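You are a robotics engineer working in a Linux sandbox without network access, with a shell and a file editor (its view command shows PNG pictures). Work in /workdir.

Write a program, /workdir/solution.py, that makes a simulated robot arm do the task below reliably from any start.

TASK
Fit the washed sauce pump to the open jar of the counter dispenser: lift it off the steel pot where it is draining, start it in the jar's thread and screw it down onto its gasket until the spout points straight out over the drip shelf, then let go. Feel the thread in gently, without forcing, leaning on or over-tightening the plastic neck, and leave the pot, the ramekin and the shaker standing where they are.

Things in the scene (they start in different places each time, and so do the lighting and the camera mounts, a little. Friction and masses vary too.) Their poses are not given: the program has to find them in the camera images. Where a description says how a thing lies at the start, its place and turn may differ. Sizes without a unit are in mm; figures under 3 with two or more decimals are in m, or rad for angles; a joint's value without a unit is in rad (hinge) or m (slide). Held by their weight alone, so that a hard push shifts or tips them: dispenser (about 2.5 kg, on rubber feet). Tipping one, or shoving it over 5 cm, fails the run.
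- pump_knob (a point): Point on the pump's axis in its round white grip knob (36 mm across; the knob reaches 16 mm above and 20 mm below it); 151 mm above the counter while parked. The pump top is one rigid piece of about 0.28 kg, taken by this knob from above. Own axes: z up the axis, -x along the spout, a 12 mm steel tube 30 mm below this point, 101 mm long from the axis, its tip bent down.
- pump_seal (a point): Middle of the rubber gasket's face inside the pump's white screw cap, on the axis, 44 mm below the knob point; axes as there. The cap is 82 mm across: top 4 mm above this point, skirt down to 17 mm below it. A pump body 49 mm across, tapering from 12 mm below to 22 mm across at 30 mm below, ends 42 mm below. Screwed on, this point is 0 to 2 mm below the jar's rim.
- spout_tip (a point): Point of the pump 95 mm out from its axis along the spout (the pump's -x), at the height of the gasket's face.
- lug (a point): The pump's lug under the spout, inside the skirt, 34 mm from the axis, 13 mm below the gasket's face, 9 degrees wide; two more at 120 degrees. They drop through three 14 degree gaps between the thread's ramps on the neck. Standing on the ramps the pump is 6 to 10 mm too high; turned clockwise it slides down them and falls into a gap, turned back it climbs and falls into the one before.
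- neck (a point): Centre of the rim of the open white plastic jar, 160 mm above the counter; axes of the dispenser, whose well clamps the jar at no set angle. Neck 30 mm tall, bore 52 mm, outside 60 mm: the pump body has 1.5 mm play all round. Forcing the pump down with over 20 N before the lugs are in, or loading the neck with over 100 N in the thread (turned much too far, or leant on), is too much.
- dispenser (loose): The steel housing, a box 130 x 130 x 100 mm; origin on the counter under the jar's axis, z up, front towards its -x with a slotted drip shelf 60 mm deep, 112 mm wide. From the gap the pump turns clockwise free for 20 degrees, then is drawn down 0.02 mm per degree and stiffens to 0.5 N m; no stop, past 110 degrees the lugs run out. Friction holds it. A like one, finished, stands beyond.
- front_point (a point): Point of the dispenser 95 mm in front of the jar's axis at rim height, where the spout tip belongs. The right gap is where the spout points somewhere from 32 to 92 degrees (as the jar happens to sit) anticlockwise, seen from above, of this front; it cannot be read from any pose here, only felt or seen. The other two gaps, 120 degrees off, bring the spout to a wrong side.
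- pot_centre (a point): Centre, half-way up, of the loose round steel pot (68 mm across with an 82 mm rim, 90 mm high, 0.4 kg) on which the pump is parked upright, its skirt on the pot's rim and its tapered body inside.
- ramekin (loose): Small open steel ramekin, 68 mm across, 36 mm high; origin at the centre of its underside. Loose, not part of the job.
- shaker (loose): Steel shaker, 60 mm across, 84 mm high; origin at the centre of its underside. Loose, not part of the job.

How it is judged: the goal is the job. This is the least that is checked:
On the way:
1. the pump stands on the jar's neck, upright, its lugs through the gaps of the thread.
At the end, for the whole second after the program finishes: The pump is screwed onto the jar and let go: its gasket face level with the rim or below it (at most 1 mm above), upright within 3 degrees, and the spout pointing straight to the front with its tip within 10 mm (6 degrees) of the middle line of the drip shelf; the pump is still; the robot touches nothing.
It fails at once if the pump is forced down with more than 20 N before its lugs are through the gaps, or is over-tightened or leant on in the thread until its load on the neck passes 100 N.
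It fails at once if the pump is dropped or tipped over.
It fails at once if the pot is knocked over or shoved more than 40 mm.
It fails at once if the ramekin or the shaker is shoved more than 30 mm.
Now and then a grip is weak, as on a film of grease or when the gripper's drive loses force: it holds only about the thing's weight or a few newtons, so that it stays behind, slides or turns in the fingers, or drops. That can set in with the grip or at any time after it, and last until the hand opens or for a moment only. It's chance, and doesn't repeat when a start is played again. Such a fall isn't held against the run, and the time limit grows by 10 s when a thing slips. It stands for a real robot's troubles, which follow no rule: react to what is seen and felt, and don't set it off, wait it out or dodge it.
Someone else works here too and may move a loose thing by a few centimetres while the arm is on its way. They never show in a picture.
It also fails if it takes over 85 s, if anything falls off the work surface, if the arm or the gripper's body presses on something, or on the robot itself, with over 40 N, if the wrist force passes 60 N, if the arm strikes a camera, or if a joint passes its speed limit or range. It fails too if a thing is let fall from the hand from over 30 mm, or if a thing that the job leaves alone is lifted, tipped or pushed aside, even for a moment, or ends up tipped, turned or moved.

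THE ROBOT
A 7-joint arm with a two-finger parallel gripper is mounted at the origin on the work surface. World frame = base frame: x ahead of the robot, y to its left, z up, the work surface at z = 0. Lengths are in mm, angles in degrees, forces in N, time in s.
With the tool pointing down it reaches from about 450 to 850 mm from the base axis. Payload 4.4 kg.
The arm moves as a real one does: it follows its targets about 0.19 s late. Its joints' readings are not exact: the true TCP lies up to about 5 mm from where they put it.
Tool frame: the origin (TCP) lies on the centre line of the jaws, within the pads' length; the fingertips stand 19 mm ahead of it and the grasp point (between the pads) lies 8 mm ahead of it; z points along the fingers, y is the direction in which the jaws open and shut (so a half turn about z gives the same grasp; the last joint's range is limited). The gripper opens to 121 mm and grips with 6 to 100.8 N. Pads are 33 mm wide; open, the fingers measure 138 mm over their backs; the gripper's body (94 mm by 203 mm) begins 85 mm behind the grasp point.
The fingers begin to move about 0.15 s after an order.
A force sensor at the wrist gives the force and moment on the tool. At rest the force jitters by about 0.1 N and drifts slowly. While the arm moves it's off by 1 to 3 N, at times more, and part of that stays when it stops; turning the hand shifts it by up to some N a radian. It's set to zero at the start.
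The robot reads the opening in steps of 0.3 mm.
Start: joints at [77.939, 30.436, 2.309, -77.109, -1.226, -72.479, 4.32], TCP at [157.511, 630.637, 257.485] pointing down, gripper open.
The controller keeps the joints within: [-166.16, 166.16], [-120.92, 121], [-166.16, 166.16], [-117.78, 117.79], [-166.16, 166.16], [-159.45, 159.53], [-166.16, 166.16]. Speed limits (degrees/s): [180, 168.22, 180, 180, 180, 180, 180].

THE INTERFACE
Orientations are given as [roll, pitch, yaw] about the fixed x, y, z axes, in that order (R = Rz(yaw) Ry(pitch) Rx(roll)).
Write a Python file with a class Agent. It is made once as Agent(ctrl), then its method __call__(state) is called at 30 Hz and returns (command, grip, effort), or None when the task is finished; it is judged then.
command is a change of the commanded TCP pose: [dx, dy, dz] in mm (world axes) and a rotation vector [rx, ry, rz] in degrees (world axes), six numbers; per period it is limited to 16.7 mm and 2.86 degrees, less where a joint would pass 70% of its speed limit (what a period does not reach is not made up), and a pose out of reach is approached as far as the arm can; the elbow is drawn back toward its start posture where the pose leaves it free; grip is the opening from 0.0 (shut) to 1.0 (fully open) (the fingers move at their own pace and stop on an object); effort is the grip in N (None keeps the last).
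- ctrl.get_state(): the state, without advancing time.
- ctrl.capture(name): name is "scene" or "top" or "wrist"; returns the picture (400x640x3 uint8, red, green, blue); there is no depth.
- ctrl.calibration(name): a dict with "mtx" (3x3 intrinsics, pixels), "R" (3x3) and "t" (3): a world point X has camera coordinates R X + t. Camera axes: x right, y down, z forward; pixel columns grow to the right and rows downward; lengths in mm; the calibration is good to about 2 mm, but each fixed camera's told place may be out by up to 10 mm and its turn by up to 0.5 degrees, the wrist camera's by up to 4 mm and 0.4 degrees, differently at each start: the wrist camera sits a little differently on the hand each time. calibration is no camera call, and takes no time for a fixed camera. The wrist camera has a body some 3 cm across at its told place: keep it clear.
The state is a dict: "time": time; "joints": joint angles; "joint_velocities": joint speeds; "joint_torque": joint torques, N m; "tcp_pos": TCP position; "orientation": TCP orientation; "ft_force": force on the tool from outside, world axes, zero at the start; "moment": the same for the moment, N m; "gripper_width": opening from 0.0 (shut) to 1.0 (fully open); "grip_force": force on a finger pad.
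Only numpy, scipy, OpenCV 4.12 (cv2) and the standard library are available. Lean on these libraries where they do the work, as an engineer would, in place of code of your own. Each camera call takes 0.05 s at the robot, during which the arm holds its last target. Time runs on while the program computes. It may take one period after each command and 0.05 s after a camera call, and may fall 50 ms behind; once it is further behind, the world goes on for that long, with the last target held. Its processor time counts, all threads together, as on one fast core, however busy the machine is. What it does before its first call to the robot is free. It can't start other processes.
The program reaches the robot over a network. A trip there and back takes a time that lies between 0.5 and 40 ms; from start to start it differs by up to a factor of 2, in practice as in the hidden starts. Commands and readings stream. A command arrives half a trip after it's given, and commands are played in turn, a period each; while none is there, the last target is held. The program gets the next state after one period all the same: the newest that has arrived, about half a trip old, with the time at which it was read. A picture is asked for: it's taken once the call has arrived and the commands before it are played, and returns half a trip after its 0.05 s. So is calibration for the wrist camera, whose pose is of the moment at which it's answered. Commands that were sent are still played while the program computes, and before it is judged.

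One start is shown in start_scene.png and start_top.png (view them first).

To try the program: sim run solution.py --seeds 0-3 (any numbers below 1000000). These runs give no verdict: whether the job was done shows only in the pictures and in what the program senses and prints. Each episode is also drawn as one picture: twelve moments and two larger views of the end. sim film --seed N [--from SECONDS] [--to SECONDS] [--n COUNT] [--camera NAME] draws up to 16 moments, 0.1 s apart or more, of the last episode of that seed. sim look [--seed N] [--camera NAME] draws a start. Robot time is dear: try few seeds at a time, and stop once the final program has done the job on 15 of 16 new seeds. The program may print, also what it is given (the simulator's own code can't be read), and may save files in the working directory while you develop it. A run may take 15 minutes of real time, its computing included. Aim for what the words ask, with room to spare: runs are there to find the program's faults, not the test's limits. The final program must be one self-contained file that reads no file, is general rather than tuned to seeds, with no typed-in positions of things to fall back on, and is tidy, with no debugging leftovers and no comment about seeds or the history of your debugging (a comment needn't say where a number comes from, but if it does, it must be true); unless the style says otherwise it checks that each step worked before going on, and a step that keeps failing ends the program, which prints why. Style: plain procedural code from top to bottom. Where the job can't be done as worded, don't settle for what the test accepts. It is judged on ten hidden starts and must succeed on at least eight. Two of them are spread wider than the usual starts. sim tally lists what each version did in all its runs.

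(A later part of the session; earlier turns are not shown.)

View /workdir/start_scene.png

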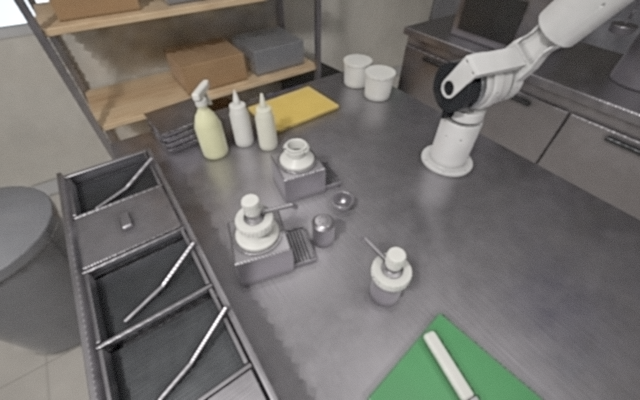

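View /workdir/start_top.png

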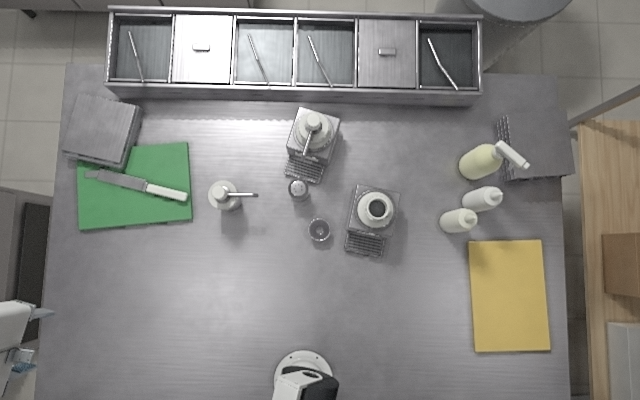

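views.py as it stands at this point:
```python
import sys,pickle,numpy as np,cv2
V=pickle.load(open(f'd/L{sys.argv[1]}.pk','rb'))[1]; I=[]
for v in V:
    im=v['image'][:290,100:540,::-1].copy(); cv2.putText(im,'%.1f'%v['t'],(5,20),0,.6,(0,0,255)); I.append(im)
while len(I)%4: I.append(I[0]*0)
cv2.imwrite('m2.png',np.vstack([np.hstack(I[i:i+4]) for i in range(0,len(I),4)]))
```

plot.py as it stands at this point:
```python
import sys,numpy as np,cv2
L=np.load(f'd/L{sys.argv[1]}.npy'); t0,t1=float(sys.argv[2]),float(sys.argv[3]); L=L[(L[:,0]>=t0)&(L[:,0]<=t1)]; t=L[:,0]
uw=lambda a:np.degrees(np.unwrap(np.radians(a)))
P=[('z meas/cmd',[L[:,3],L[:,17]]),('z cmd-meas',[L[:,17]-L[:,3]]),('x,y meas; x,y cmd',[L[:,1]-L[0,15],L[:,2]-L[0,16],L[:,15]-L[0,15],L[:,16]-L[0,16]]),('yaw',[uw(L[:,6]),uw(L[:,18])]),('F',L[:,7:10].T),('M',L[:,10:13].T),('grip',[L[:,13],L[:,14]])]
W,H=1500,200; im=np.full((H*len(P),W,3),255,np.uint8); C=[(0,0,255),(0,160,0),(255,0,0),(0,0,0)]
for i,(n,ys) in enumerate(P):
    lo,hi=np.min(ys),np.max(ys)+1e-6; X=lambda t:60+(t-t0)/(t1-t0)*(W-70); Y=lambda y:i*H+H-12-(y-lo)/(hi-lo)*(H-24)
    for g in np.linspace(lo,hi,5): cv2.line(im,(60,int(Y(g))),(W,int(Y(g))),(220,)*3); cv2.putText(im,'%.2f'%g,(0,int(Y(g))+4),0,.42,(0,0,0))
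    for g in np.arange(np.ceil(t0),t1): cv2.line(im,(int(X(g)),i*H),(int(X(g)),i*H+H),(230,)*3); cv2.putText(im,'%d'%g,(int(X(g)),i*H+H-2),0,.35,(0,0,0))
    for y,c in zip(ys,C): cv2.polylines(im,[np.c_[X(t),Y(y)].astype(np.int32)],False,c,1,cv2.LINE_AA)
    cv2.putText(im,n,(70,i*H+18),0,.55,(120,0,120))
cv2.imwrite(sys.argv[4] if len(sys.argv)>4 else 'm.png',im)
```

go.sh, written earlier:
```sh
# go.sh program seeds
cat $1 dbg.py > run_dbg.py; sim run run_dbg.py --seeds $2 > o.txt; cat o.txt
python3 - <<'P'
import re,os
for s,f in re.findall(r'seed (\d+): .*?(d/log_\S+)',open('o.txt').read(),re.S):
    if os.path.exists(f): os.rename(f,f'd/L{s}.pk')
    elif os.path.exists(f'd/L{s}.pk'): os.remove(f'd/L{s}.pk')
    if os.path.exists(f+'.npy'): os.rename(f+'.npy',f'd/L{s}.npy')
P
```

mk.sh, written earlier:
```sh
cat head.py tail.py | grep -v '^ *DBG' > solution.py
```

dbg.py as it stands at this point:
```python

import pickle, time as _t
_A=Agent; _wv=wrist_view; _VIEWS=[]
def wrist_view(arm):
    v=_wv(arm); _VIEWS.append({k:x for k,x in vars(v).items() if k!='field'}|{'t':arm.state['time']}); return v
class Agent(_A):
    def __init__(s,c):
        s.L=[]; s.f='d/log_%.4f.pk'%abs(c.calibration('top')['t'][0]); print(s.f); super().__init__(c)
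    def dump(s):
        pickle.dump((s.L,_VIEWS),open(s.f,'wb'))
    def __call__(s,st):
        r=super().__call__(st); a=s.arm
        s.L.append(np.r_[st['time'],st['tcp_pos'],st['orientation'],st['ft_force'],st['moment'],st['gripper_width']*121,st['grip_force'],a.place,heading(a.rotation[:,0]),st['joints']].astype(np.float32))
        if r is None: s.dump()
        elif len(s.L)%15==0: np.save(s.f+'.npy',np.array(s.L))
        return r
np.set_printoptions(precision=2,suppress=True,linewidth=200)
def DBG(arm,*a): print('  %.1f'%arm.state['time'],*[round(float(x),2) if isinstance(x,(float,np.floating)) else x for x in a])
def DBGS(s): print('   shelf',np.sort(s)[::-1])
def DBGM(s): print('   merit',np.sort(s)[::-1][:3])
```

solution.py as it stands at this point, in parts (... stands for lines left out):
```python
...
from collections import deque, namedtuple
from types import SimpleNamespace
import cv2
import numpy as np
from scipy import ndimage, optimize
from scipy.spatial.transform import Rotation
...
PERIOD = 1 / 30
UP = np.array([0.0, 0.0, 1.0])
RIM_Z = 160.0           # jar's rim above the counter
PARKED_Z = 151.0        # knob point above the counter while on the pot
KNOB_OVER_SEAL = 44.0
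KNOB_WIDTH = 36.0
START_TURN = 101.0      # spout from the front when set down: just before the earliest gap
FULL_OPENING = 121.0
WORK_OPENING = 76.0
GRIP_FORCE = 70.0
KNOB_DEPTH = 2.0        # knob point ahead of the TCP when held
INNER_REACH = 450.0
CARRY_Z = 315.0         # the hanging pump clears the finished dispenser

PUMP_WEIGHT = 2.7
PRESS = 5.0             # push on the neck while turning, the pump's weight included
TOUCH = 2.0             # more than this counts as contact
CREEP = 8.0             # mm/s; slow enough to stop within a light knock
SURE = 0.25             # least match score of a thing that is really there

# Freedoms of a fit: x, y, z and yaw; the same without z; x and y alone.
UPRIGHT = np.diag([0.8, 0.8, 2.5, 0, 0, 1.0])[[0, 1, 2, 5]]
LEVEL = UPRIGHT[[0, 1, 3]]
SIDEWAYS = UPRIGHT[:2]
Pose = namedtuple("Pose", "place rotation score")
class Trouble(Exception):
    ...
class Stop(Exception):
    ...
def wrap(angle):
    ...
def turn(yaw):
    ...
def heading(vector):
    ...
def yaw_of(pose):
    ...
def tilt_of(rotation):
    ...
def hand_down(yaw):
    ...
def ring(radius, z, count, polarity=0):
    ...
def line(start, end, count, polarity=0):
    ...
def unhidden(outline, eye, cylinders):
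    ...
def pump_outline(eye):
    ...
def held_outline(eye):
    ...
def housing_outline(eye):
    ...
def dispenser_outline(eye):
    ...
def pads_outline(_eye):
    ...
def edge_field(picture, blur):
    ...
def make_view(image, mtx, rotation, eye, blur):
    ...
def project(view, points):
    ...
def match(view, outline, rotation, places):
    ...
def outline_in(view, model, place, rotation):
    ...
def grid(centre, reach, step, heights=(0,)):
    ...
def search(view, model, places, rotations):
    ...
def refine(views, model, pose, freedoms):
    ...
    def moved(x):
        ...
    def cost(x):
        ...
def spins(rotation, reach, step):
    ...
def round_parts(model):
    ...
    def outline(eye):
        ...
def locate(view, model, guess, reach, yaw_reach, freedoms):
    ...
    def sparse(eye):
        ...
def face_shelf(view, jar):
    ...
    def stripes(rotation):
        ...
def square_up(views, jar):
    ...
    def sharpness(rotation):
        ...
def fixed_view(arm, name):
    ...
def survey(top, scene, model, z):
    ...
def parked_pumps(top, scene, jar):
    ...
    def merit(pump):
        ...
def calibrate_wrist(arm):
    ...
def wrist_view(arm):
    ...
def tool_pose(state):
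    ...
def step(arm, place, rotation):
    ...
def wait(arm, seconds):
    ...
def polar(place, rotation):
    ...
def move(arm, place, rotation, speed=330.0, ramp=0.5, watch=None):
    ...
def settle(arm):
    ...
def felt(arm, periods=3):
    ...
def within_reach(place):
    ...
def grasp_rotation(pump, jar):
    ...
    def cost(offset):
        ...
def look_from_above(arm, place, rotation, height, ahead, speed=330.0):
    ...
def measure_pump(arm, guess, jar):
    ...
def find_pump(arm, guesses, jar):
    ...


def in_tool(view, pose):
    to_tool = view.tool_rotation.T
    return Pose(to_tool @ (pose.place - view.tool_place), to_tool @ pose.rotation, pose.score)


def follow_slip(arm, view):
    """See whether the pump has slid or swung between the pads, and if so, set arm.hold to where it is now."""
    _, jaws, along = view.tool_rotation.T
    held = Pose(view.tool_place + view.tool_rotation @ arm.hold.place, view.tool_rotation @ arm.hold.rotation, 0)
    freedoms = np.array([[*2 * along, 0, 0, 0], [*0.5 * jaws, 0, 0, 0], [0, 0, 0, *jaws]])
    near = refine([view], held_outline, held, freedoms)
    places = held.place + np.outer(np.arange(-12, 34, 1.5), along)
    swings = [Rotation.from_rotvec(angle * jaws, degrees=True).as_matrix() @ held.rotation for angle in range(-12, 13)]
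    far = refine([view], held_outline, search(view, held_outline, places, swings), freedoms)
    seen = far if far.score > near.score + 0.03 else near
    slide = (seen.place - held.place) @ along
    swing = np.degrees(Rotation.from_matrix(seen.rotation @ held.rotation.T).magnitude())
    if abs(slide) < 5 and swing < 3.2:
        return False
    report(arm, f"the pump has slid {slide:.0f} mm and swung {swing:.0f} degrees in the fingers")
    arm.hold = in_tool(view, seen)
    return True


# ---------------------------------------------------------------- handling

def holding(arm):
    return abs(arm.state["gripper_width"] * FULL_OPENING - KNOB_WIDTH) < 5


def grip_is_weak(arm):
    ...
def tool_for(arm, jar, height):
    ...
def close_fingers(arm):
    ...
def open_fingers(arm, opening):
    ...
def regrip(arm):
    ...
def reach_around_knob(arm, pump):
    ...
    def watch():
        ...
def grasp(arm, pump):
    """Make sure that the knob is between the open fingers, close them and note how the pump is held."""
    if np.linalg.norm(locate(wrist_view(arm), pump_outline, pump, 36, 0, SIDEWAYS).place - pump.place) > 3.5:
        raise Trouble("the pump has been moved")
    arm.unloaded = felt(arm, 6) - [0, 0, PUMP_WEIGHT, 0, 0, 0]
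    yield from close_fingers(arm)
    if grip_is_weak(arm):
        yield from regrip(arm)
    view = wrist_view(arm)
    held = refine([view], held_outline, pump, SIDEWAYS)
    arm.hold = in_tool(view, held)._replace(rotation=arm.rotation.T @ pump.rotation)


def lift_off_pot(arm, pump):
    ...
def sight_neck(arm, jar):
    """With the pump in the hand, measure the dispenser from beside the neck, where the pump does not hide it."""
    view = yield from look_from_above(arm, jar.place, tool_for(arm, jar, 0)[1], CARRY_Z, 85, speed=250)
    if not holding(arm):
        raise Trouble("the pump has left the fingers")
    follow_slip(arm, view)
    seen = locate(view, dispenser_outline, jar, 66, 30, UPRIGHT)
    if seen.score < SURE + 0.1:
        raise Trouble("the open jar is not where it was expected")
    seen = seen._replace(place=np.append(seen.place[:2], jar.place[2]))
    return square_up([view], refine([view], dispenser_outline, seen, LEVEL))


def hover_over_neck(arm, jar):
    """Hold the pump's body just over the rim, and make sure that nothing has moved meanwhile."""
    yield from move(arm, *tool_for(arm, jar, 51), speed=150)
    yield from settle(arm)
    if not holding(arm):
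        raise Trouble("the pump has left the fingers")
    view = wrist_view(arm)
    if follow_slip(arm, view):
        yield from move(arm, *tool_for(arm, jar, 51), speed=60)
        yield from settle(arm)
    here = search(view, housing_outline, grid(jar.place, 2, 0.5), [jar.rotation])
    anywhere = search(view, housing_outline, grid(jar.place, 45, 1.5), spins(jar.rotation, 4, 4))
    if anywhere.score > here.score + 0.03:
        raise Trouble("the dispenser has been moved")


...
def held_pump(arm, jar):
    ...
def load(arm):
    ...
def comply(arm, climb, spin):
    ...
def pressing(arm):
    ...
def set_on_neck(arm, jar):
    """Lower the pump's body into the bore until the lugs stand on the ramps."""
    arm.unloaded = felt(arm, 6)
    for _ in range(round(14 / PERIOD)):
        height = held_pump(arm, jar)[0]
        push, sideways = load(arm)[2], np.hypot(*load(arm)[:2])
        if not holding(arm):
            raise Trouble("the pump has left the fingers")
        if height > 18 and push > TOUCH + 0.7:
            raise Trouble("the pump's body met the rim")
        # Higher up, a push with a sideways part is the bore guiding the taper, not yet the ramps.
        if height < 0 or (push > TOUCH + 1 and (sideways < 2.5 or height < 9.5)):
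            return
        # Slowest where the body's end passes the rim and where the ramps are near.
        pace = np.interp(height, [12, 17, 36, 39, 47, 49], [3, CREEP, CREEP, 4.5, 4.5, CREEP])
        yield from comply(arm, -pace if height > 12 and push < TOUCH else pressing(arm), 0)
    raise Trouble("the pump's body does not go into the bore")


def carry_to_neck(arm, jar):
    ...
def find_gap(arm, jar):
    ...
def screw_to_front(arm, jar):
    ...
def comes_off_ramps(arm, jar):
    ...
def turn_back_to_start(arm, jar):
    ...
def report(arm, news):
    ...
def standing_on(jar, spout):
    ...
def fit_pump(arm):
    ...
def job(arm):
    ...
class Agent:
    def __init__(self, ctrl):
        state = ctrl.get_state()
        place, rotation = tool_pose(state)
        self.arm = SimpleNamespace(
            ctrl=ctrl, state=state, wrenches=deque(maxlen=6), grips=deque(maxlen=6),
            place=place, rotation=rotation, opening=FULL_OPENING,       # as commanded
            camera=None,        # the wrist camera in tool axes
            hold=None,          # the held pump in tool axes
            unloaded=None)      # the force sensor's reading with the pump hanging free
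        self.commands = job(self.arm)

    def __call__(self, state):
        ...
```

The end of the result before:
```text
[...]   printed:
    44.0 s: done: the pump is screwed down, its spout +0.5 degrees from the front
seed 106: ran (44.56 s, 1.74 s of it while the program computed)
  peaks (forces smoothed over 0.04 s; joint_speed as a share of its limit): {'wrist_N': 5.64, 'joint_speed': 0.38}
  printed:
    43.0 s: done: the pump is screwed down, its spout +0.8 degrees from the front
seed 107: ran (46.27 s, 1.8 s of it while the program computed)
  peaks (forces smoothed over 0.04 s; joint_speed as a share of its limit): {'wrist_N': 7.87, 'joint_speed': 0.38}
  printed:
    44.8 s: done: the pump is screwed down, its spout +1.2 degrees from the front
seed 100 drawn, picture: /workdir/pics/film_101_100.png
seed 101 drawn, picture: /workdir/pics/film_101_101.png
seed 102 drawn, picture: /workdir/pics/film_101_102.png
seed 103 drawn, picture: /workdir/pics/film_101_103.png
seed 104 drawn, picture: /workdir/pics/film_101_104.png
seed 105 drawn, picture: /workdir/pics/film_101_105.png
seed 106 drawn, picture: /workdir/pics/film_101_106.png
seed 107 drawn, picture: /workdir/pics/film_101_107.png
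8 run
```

```bash
cd /workdir; sim film --seed 102 --from 17 --to 32 --n 12 --camera wrist; cp pics/film_101_102.png f102.png; sed -i "s/_VIEWS.append({k:x for k,x in vars(v).items() if k!='field'}|{'t':arm.state\['time'\]})/_VIEWS.append({k:x for k,x in vars(v).items() if k!='field'}|{'t':arm.state['time'],'image':_IM[0]})/" dbg.py; cat >> dbg.py <<'E'
_IM=[0]; _mv=make_view
def make_view(image,*a):
    _IM[0]=image; return _mv(image,*a)
E
cat head.py tail.py > v7.py; bash go.sh v7.py 102 | cut -c1-200; python3 views.py 102; python3 plot.py 102 10 45
```

View /workdir/m2.png

```text
picture: /workdir/pics/part_0_102.png
seed 102: ran (50.58 s, 2.0 s of it while the program computed)
  peaks (forces smoothed over 0.04 s; joint_speed as a share of its limit): {'wrist_N': 5.41, 'joint_speed': 0.39}; upsets: ['dispenser was moved 26 mm at 19.0 s']
  printed:
    d/log_22.0303.pk
       shelf [ 0.52  0.05 -0.01 -0.03]
       merit [0.36 0.22 0.19]
      0.0 survey [627. 144. 160.] 172.0 0.56 [ 652.5 -301.5  151. ] 85.0 0.43 0.23
      6.4 rough [ 639.96 -312.4   144.99] 87.25 0.49
      7.9 pump [ 640.25 -312.45  147.93] 86.1 0.37
      11.9 grasp [-1.15 -0.56  2.71] 100.9 0.28 69.99
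      13.1 hold -0.22 0.89 0.33 0.33 69.99
      17.8 hold -0.92 1.04 0.35 0.34 69.99
      17.8 jar [619.18 134.6  158.17] 156.93 171.7 0.69
      19.7 hold -0.81 0.95 0.36 0.37 69.99
      19.7 housing [-25.5   7.5   0. ] 0.22 0.08 171.86
    19.7 s: the dispenser has been moved
      21.8 hold -0.87 1.05 0.36 0.36 69.99
      21.8 jar [594.54 143.03 157.01] 156.93 170.95 0.64
      23.6 hold -0.66 1.1 0.35 0.35 69.99
      23.6 housing [0. 0. 0.] 0.29 0.29 171.99
      32.0 touch 7.37 [-1.46  0.01  3.33 -0.06  0.36 -0.02]
      41.6 gap -0.23 40.33 6.39 [-1.23  0.56  3.05  0.03  0.27 -0.03]
      45.0 front -0.34 0.28 [-0.97  0.02  5.35 -0.06  0.16  0.05]
      47.5 rough [594.26 141.88 200.65] 172.8 0.53
      49.0 pump [594.74 142.18 203.06] 172.8 0.47
       shelf [ 0.68  0.09  0.02 -0.01]
      49.0 check 2.13 0.82 171.99
    49.0 s: done: the pump is screwed down, its spout +0.8 degrees from the front
seed 102 drawn, picture: /workdir/pics/film_102_102.png
1 run
```

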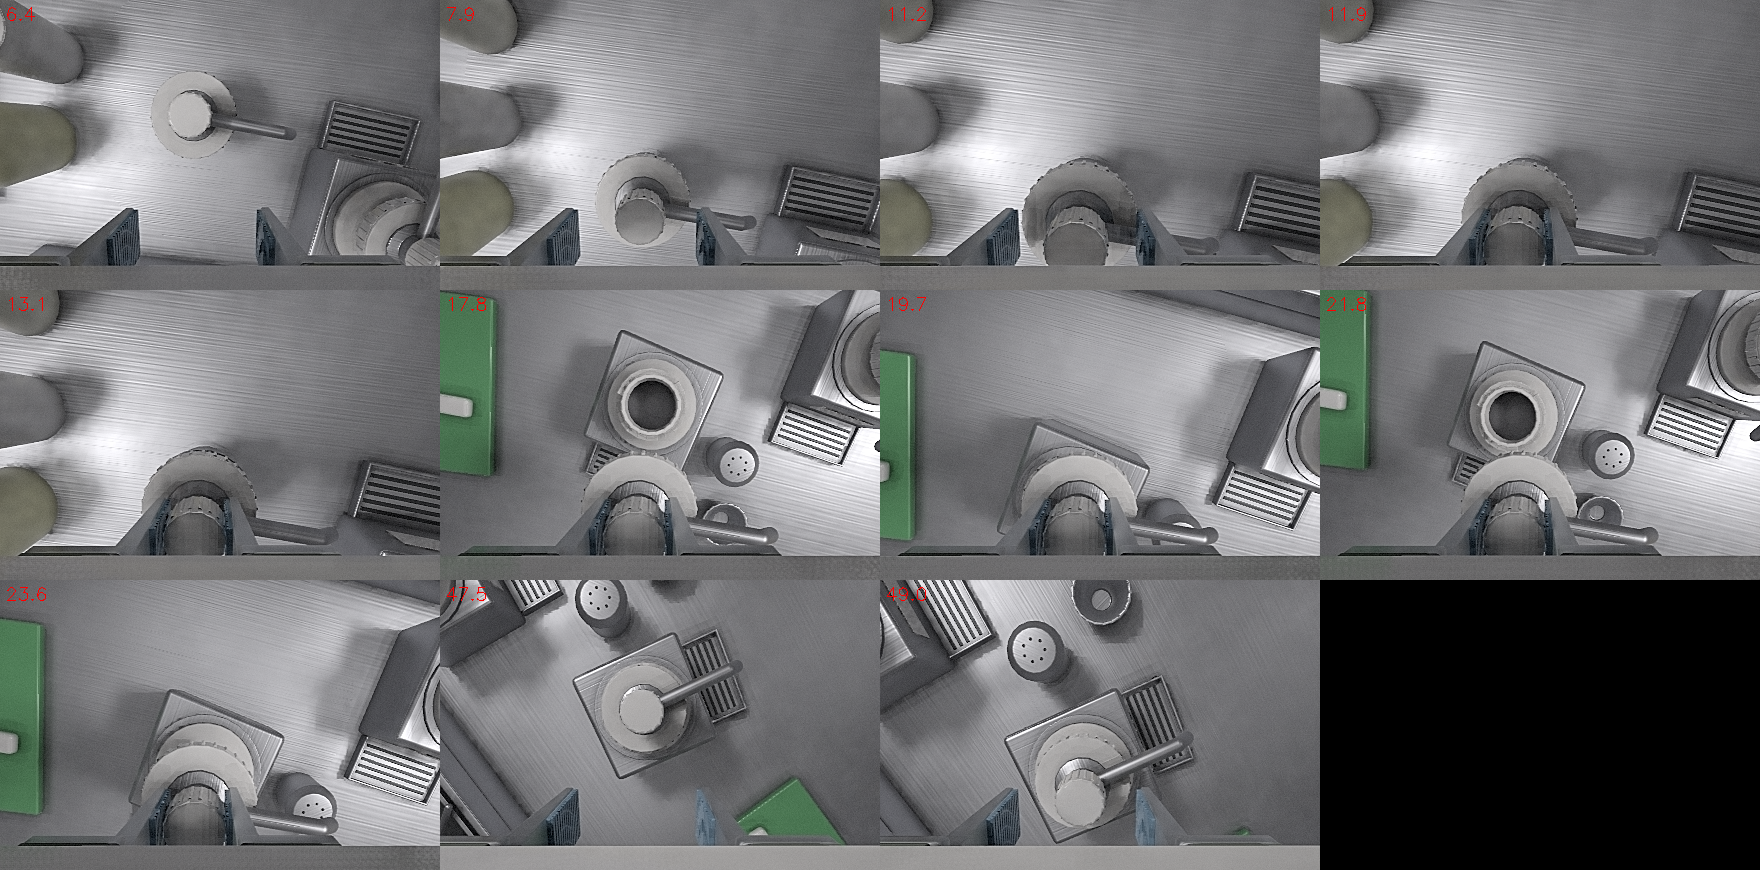

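```bash
cd /workdir; python3 - <<'E'
s=open('tail.py').read()
a=s.index('def follow_slip'); b=s.index('# ---------------------------------------------------------------- handling')
s=s[:a]+'''def follow_slip(arm, view):
    """Whether the hanging pump has slid down or swung since it was grasped. Sets arm.hold to where it is now."""
    _, jaws, along = view.tool_rotation.T
    held = Pose(view.tool_place + view.tool_rotation @ arm.grasped.place, view.tool_rotation @ arm.grasped.rotation, 0)
    freedoms = np.array([[*2 * along, 0, 0, 0], [*0.5 * jaws, 0, 0, 0], [0, 0, 0, *jaws]])
    near = refine([view], held_outline, held, freedoms)
    places = held.place + np.outer(np.arange(0, 34, 1.5), along)
    swings = [Rotation.from_rotvec(angle * jaws, degrees=True).as_matrix() @ held.rotation for angle in range(-12, 13)]
    far = refine([view], held_outline, search(view, held_outline, places, swings), freedoms)
    seen = far if far.score > near.score + 0.03 else near
    slide = (seen.place - held.place) @ along
    swing = np.degrees(Rotation.from_matrix(seen.rotation @ held.rotation.T).magnitude())
    DBG(arm, 'hold', slide, swing, near.score, far.score, arm.state["grip_force"])
    slipped = slide > 5 or (slide > -2 and swing > 3.2)
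    if slipped:
        report(arm, f"the pump has slid {slide:.0f} mm and swung {swing:.0f} degrees in the fingers")
    arm.hold = in_tool(view, seen) if slipped else arm.grasped
    return slipped


'''+s[b:]
s=s.replace('    arm.hold = in_tool(view, held)._replace','    arm.hold = arm.grasped = in_tool(view, held)._replace')
s=s.replace('''    if follow_slip(arm, view):
        yield from move(arm, *tool_for(arm, jar, 51), speed=60)''','''    follow_slip(arm, view)
    if np.linalg.norm(tool_for(arm, jar, HOVER)[0] - arm.place) > 0.5:
        yield from move(arm, *tool_for(arm, jar, HOVER), speed=60)''').replace('tool_for(arm, jar, 51)','tool_for(arm, jar, HOVER)')
s=s.replace('''            hold=None,          # the held pump in tool axes
''','''            grasped=None,       # the pump in tool axes when the fingers closed
            hold=None,          # the same, as it is now
''')
s=s.replace('[12, 17, 36, 39, 47, 49], [3, CREEP','[13, 20, 36, 39, 47, 49], [2.5, CREEP')
open('tail.py','w').write(s)
s=open('head.py').read()
s=s.replace('''
PUMP_WEIGHT''','''HOVER = 51.0            # gasket over the rim, with the pump's body just clear of it

PUMP_WEIGHT''',1)
open('head.py','w').write(s)
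E
sh mk.sh; awk 'length>120' solution.py; sed -n 25,42p solution.py; sim run solution.py --seeds 200-207
```

```text
START_TURN = 101.0      # spout from the front when set down: just before the earliest gap

FULL_OPENING = 121.0
WORK_OPENING = 76.0
GRIP_FORCE = 70.0
KNOB_DEPTH = 2.0        # knob point ahead of the TCP when held
INNER_REACH = 450.0
CARRY_Z = 315.0         # the hanging pump clears the finished dispenser
HOVER = 51.0            # gasket over the rim, with the pump's body just clear of it

PUMP_WEIGHT = 2.7
PRESS = 5.0             # push on the neck while turning, the pump's weight included
TOUCH = 2.0             # more than this counts as contact
CREEP = 8.0             # mm/s; slow enough to stop within a light knock
SURE = 0.25             # least match score of a thing that is really there

# Freedoms of a fit: x, y, z and yaw; the same without z; x and y alone.
UPRIGHT = np.diag([0.8, 0.8, 2.5, 0, 0, 1.0])[[0, 1, 2, 5]]
seed 200: ran (45.24 s, 1.82 s of it while the program computed)
  peaks (forces smoothed over 0.04 s; joint_speed as a share of its limit): {'wrist_N': 5.22, 'joint_speed': 0.23}
  printed:
    43.7 s: done: the pump is screwed down, its spout +0.7 degrees from the front
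seed 201: ran (46.58 s, 1.82 s of it while the program computed)
  peaks (forces smoothed over 0.04 s; joint_speed as a share of its limit): {'wrist_N': 6.09, 'joint_speed': 0.16}
  printed:
    45.0 s: done: the pump is screwed down, its spout +0.5 degrees from the front
seed 202: ran (46.25 s, 1.85 s of it while the program computed)
  peaks (forces smoothed over 0.04 s; joint_speed as a share of its limit): {'wrist_N': 6.31, 'joint_speed': 0.3}
  printed:
    44.7 s: done: the pump is screwed down, its spout +0.2 degrees from the front
seed 203: ran (46.11 s, 1.78 s of it while the program computed)
  peaks (forces smoothed over 0.04 s; joint_speed as a share of its limit): {'wrist_N': 6.77, 'joint_speed': 0.19}
  printed:
    44.6 s: done: the pump is screwed down, its spout -0.0 degrees from the front
seed 204: ran (50.9 s, 1.88 s of it while the program computed)
  peaks (forces smoothed over 0.04 s; joint_speed as a share of its limit): {'wrist_N': 6.08, 'joint_speed': 0.43}
  printed:
    13.0 s: the grip does not hold the pump firmly; putting it back
    49.4 s: done: the pump is screwed down, its spout +0.1 degrees from the front
seed 205: ran (58.56 s, 1.88 s of it while the program computed)
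  peaks (forces smoothed over 0.04 s; joint_speed as a share of its limit): {'wrist_N': 6.02, 'joint_speed': 0.31}
  printed:
    18.2 s: the pump has slid 6 mm and swung 0 degrees in the fingers
    57.0 s: done: the pump is screwed down, its spout +0.4 degrees from the front
seed 206: ran (45.88 s, 1.81 s of it while the program computed)
  peaks (forces smoothed over 0.04 s; joint_speed as a share of its limit): {'wrist_N': 5.39, 'joint_speed': 0.45}
  printed:
    44.4 s: done: the pump is screwed down, its spout +0.7 degrees from the front
seed 207: ran (46.23 s, 1.71 s of it while the program computed)
  peaks (forces smoothed over 0.04 s; joint_speed as a share of its limit): {'wrist_N': 5.44, 'joint_speed': 0.39}; upsets: ['dispenser was moved 16 mm at 3.2 s']
  printed:
    44.7 s: done: the pump is screwed down, its spout +0.9 degrees from the front
seed 200 drawn, picture: /workdir/pics/film_110_200.png
seed 201 drawn, picture: /workdir/pics/film_110_201.png
seed 202 drawn, picture: /workdir/pics/film_110_202.png
seed 203 drawn, picture: /workdir/pics/film_110_203.png
seed 204 drawn, picture: /workdir/pics/film_110_204.png
seed 205 drawn, picture: /workdir/pics/film_110_205.png
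seed 206 drawn, picture: /workdir/pics/film_110_206.png
seed 207 drawn, picture: /workdir/pics/film_110_207.png
8 run
```

```bash
cd /workdir; sim run solution.py --seeds 208-215; sim film --seed 205 --from 26 --to 58 --n 16 --camera wrist
```

```text
seed 208: ran (45.67 s, 1.83 s of it while the program computed)
  peaks (forces smoothed over 0.04 s; joint_speed as a share of its limit): {'wrist_N': 5.79, 'joint_speed': 0.15}
  printed:
    44.2 s: done: the pump is screwed down, its spout +0.6 degrees from the front
seed 209: ran (54.41 s, 2.08 s of it while the program computed)
  peaks (forces smoothed over 0.04 s; joint_speed as a share of its limit): {'wrist_N': 7.42, 'joint_speed': 0.38}
  printed:
    52.9 s: done: the pump is screwed down, its spout +0.8 degrees from the front
seed 210: ran (45.01 s, 1.82 s of it while the program computed)
  peaks (forces smoothed over 0.04 s; joint_speed as a share of its limit): {'wrist_N': 5.94, 'joint_speed': 0.28}
  printed:
    43.5 s: done: the pump is screwed down, its spout +0.1 degrees from the front
seed 211: ran (44.75 s, 1.77 s of it while the program computed)
  peaks (forces smoothed over 0.04 s; joint_speed as a share of its limit): {'wrist_N': 5.42, 'joint_speed': 0.15}
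  printed:
    43.2 s: done: the pump is screwed down, its spout -0.1 degrees from the front
seed 212: ran (45.17 s, 1.77 s of it while the program computed)
  peaks (forces smoothed over 0.04 s; joint_speed as a share of its limit): {'wrist_N': 6.7, 'joint_speed': 0.46}
  printed:
    43.6 s: done: the pump is screwed down, its spout +0.2 degrees from the front
seed 213: ran (44.19 s, 1.84 s of it while the program computed)
  peaks (forces smoothed over 0.04 s; joint_speed as a share of its limit): {'wrist_N': 6.17, 'joint_speed': 0.14}
  printed:
    42.7 s: done: the pump is screwed down, its spout +0.4 degrees from the front
seed 214: ran (49.53 s, 1.82 s of it while the program computed)
  peaks (forces smoothed over 0.04 s; joint_speed as a share of its limit): {'wrist_N': 5.42, 'joint_speed': 0.52}; upsets: ['dispenser was moved 24 mm at 3.6 s']
  printed:
    16.3 s: the pump has slid 7 mm and swung 2 degrees in the fingers
    18.3 s: the pump has slid 8 mm and swung 1 degrees in the fingers
    48.0 s: done: the pump is screwed down, its spout -2.3 degrees from the front
seed 215: ran (45.25 s, 1.82 s of it while the program computed)
  peaks (forces smoothed over 0.04 s; joint_speed as a share of its limit): {'wrist_N': 5.44, 'joint_speed': 0.25}; upsets: ['dispenser was moved 25 mm at 3.5 s']
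  printed:
    43.7 s: done: the pump is screwed down, its spout +0.4 degrees from the front
seed 208 drawn, picture: /workdir/pics/film_118_208.png
seed 209 drawn, picture: /workdir/pics/film_118_209.png
seed 210 drawn, picture: /workdir/pics/film_118_210.png
seed 211 drawn, picture: /workdir/pics/film_118_211.png
seed 212 drawn, picture: /workdir/pics/film_118_212.png
seed 213 drawn, picture: /workdir/pics/film_118_213.png
seed 214 drawn, picture: /workdir/pics/film_118_214.png
seed 215 drawn, picture: /workdir/pics/film_118_215.png
8 run
picture: /workdir/pics/part_1_205.png
```

```bash
cd /workdir; python3 - <<'E'
import cv2,numpy as np,glob
I=[]
for s in range(200,216):
    im=cv2.imread(glob.glob(f'pics/film_*_{s}.png')[0]); c=cv2.resize(im[720:1010,150:450],None,fx=1.5,fy=1.5,interpolation=cv2.INTER_CUBIC); cv2.putText(c,str(s),(5,22),0,.7,(0,0,255),2); I.append(c)
cv2.imwrite('m.png',np.vstack([np.hstack(I[i:i+4]) for i in range(0,16,4)]))
E
sim film --seed 214 --from 47 --to 49.4 --n 1 --camera scene; sim tally solution.py
```

View /workdir/m.png

View /workdir/pics/part_1_205.png

View /workdir/pics/film_118_209.png

```text
picture: /workdir/pics/part_2_214.png
versions 1-2: 3 runs
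version 3, probe.py: 24 runs, on seeds 0-23; peak wrist force 0 N, highest fall 0 mm, largest shift of a thing to be left alone 0 mm
version 4, run_dbg.py: 2 runs, on seeds 0-1; peak wrist force 8 N, highest fall 0 mm, largest shift of a thing to be left alone 0 mm
version 5, run_dbg.py: 4 runs, on seeds 2-5; peak wrist force 8 N, highest fall 0 mm, largest shift of a thing to be left alone 0 mm
version 6, run_dbg.py: 8 runs, on seeds 6-13; peak wrist force 6 N, highest fall 0 mm, largest shift of a thing to be left alone 0 mm
version 7, probe.py: 40 runs, on seeds 24-63; peak wrist force 0 N, highest fall 0 mm, largest shift of a thing to be left alone 0 mm
version 8, run_dbg.py: 6 runs, on seeds 25,42,49-50,59,61; peak wrist force 40 N, highest fall 0 mm, largest shift of a thing to be left alone 0 mm
version 9, run_dbg.py: 4 runs, on seeds 25,28,35,61; peak wrist force 6 N, highest fall 0 mm, largest shift of a thing to be left alone 0 mm
version 10, run_dbg.py: 1 runs, on seeds 14; peak wrist force 17 N, highest fall 0 mm, largest shift of a thing to be left alone 0 mm
version 11, run_dbg.py: 1 runs, on seeds 15; peak wrist force 6 N, highest fall 0 mm, largest shift of a thing to be left alone 0 mm
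version 12, solution.py: 8 runs, on seeds 100-107; peak wrist force 12 N, highest fall 0 mm, largest shift of a thing to be left alone 2 mm
version 13, run_dbg.py: 1 runs, on seeds 102; peak wrist force 5 N, highest fall 0 mm, largest shift of a thing to be left alone 0 mm
version 14, solution.py as it stands: 16 runs, on seeds 200-215; peak wrist force 7 N, highest fall 0 mm, largest shift of a thing to be left alone 0 mm
```

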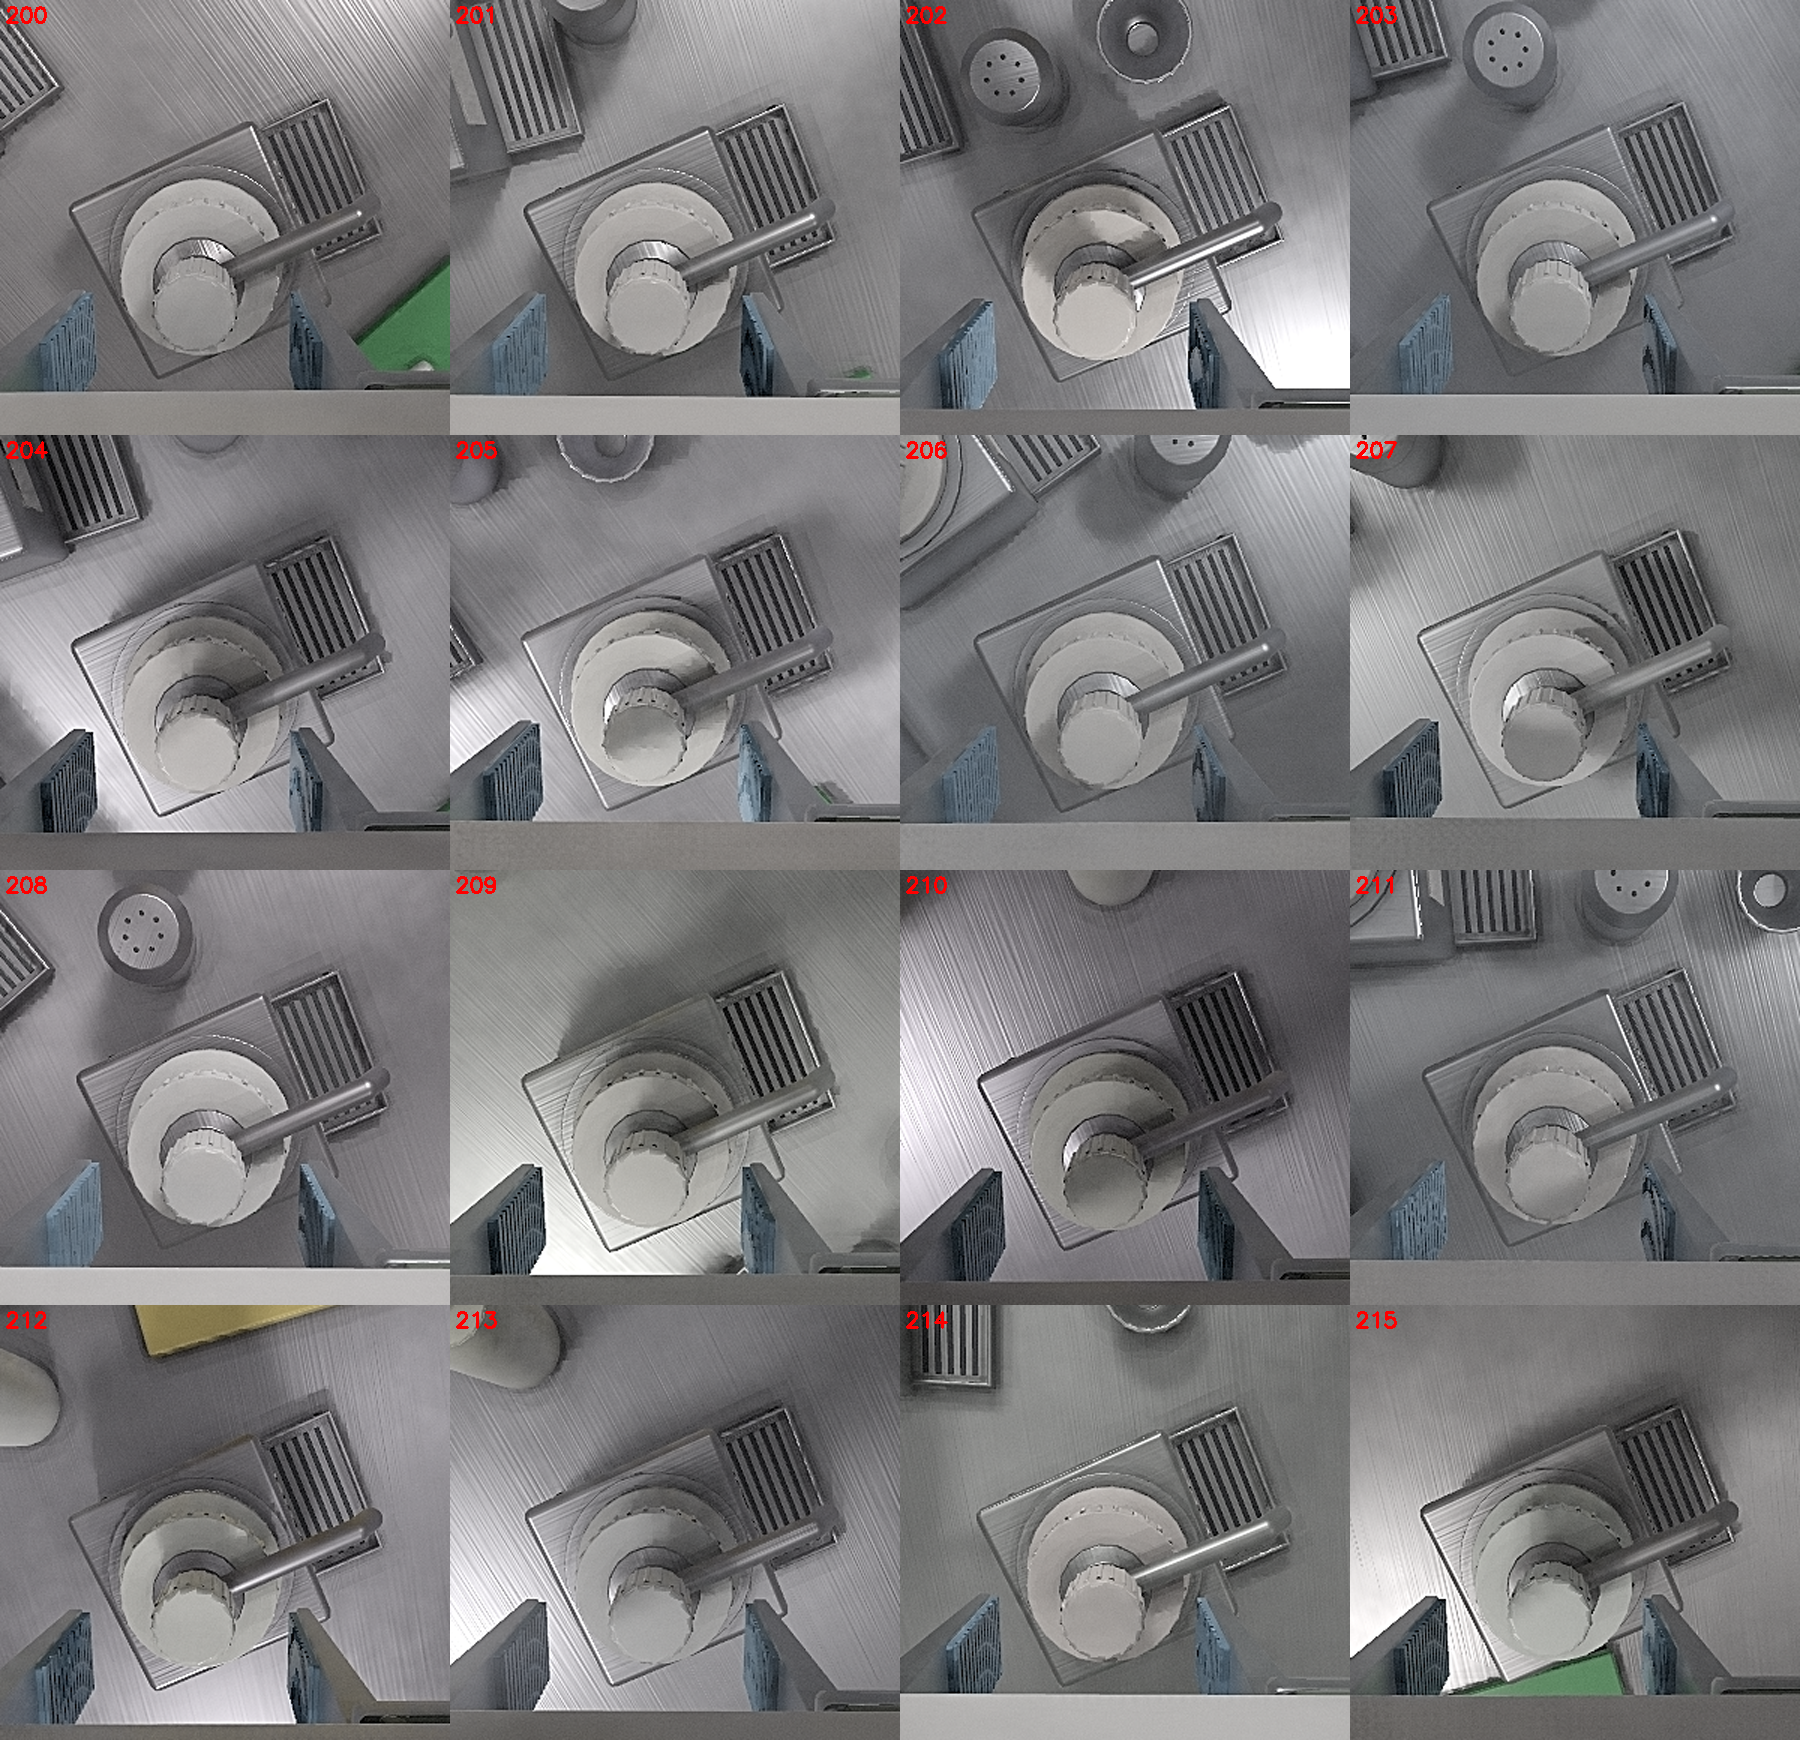

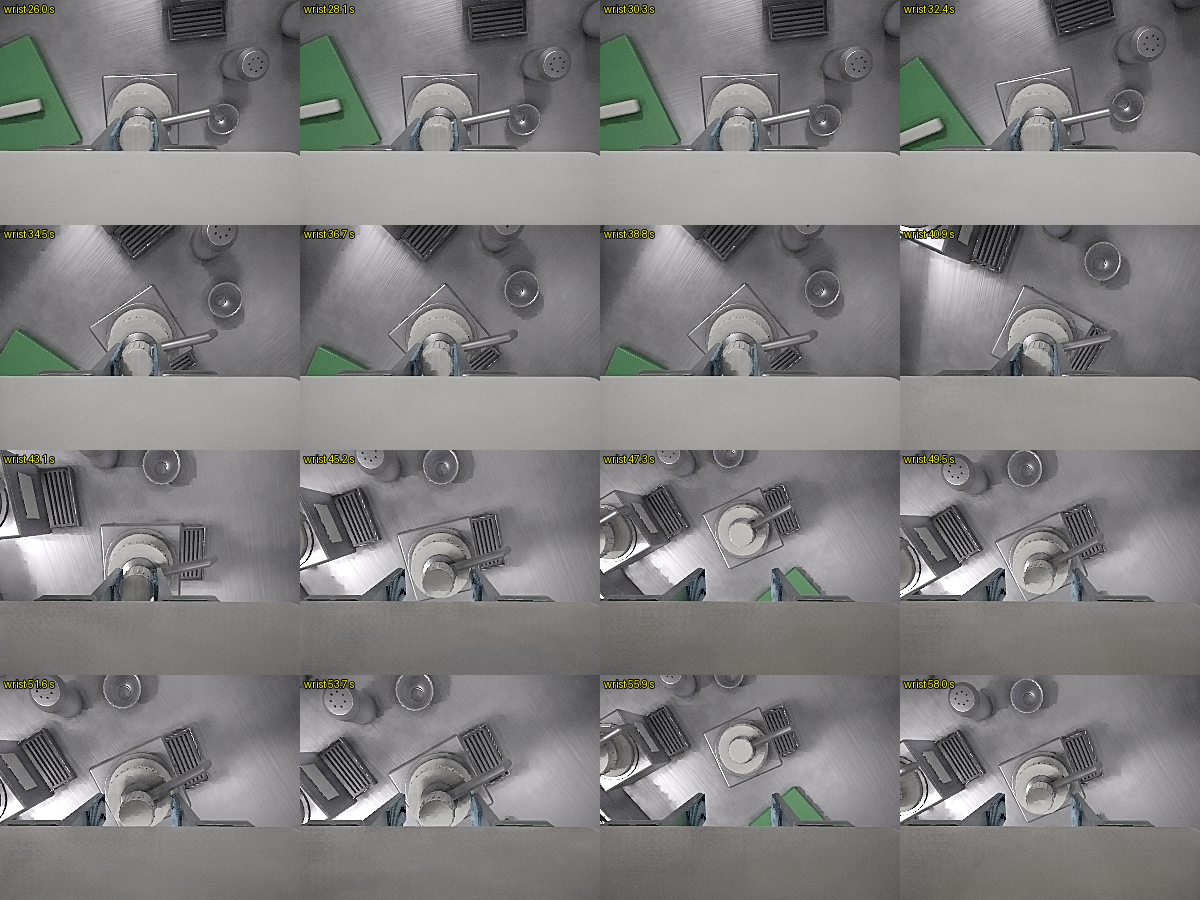

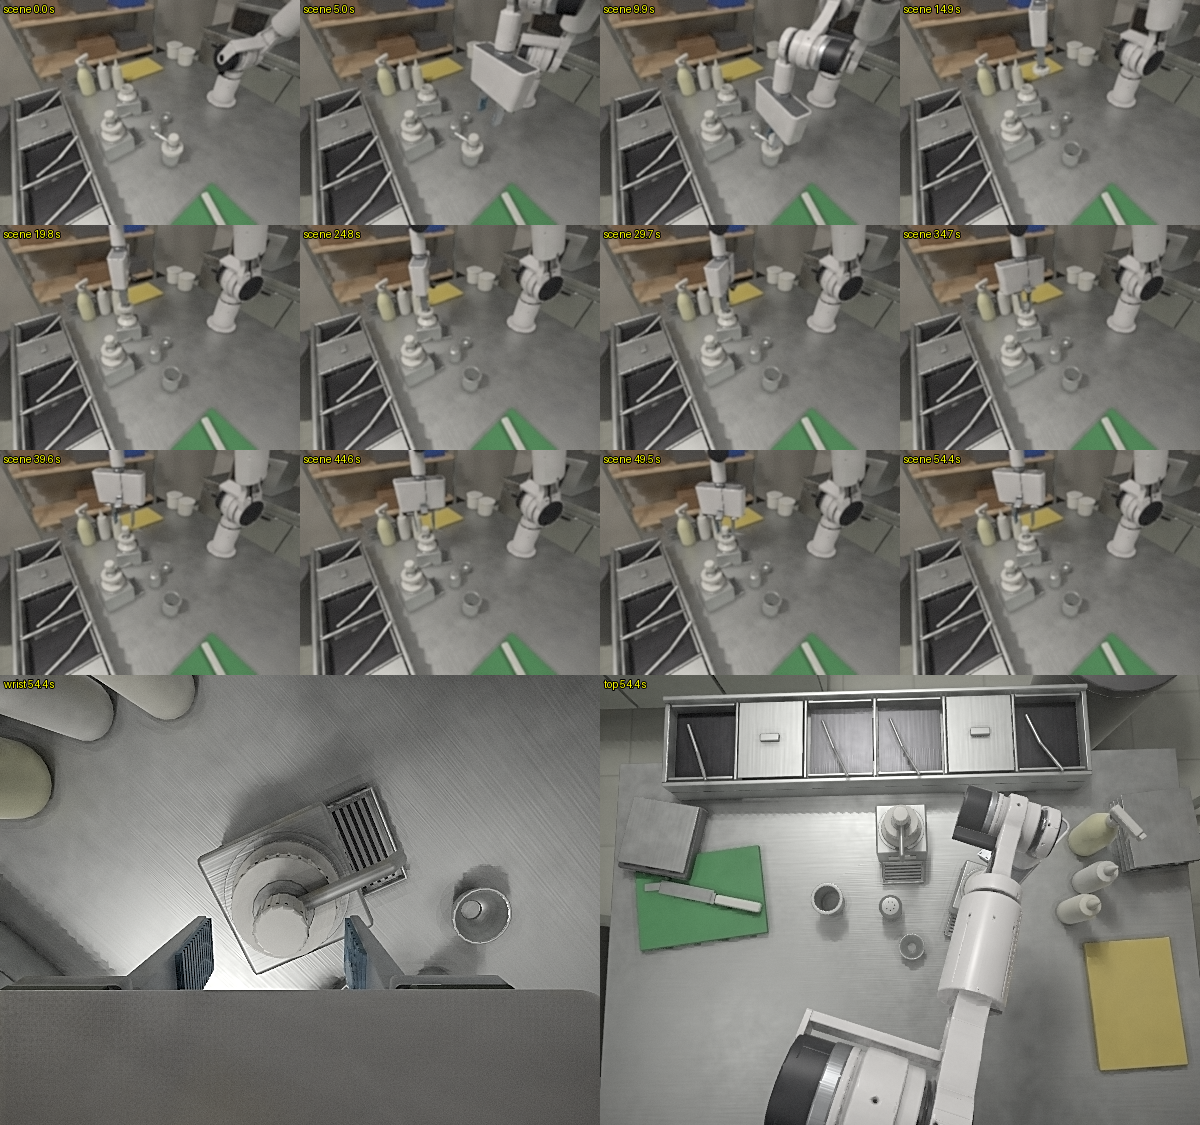

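```bash
cd /workdir; grep -nE 'DBG|pickle|open\(|seed' solution.py; python3 - <<'E'
import ast,re
s=open('solution.py').read(); t=ast.parse(s)
N=[n.name for n in t.body if hasattr(n,'name')]+[x.id for n in t.body if isinstance(n,ast.Assign) for x in n.targets]
print('unused:',[n for n in N if len(re.findall(r'\b'+n+r'\b',s))<2], len(s.splitlines()))
E
mkdir -p dev; mv head.py tail*.py t[0-9]*.py v*.py inj*.py a.py dbg.py run_dbg.py probe*.py plot.py *.sh o*.txt m*.png f102.png d dev/ 2>/dev/null; ls; sim tally solution.py | tail -1
```

```text
unused: ['Agent'] 836
dev
pics
solution.py
start_scene.png
start_top.png
version 14, solution.py as it stands: 16 runs, on seeds 200-215; peak wrist force 7 N, highest fall 0 mm, largest shift of a thing to be left alone 0 mm
```

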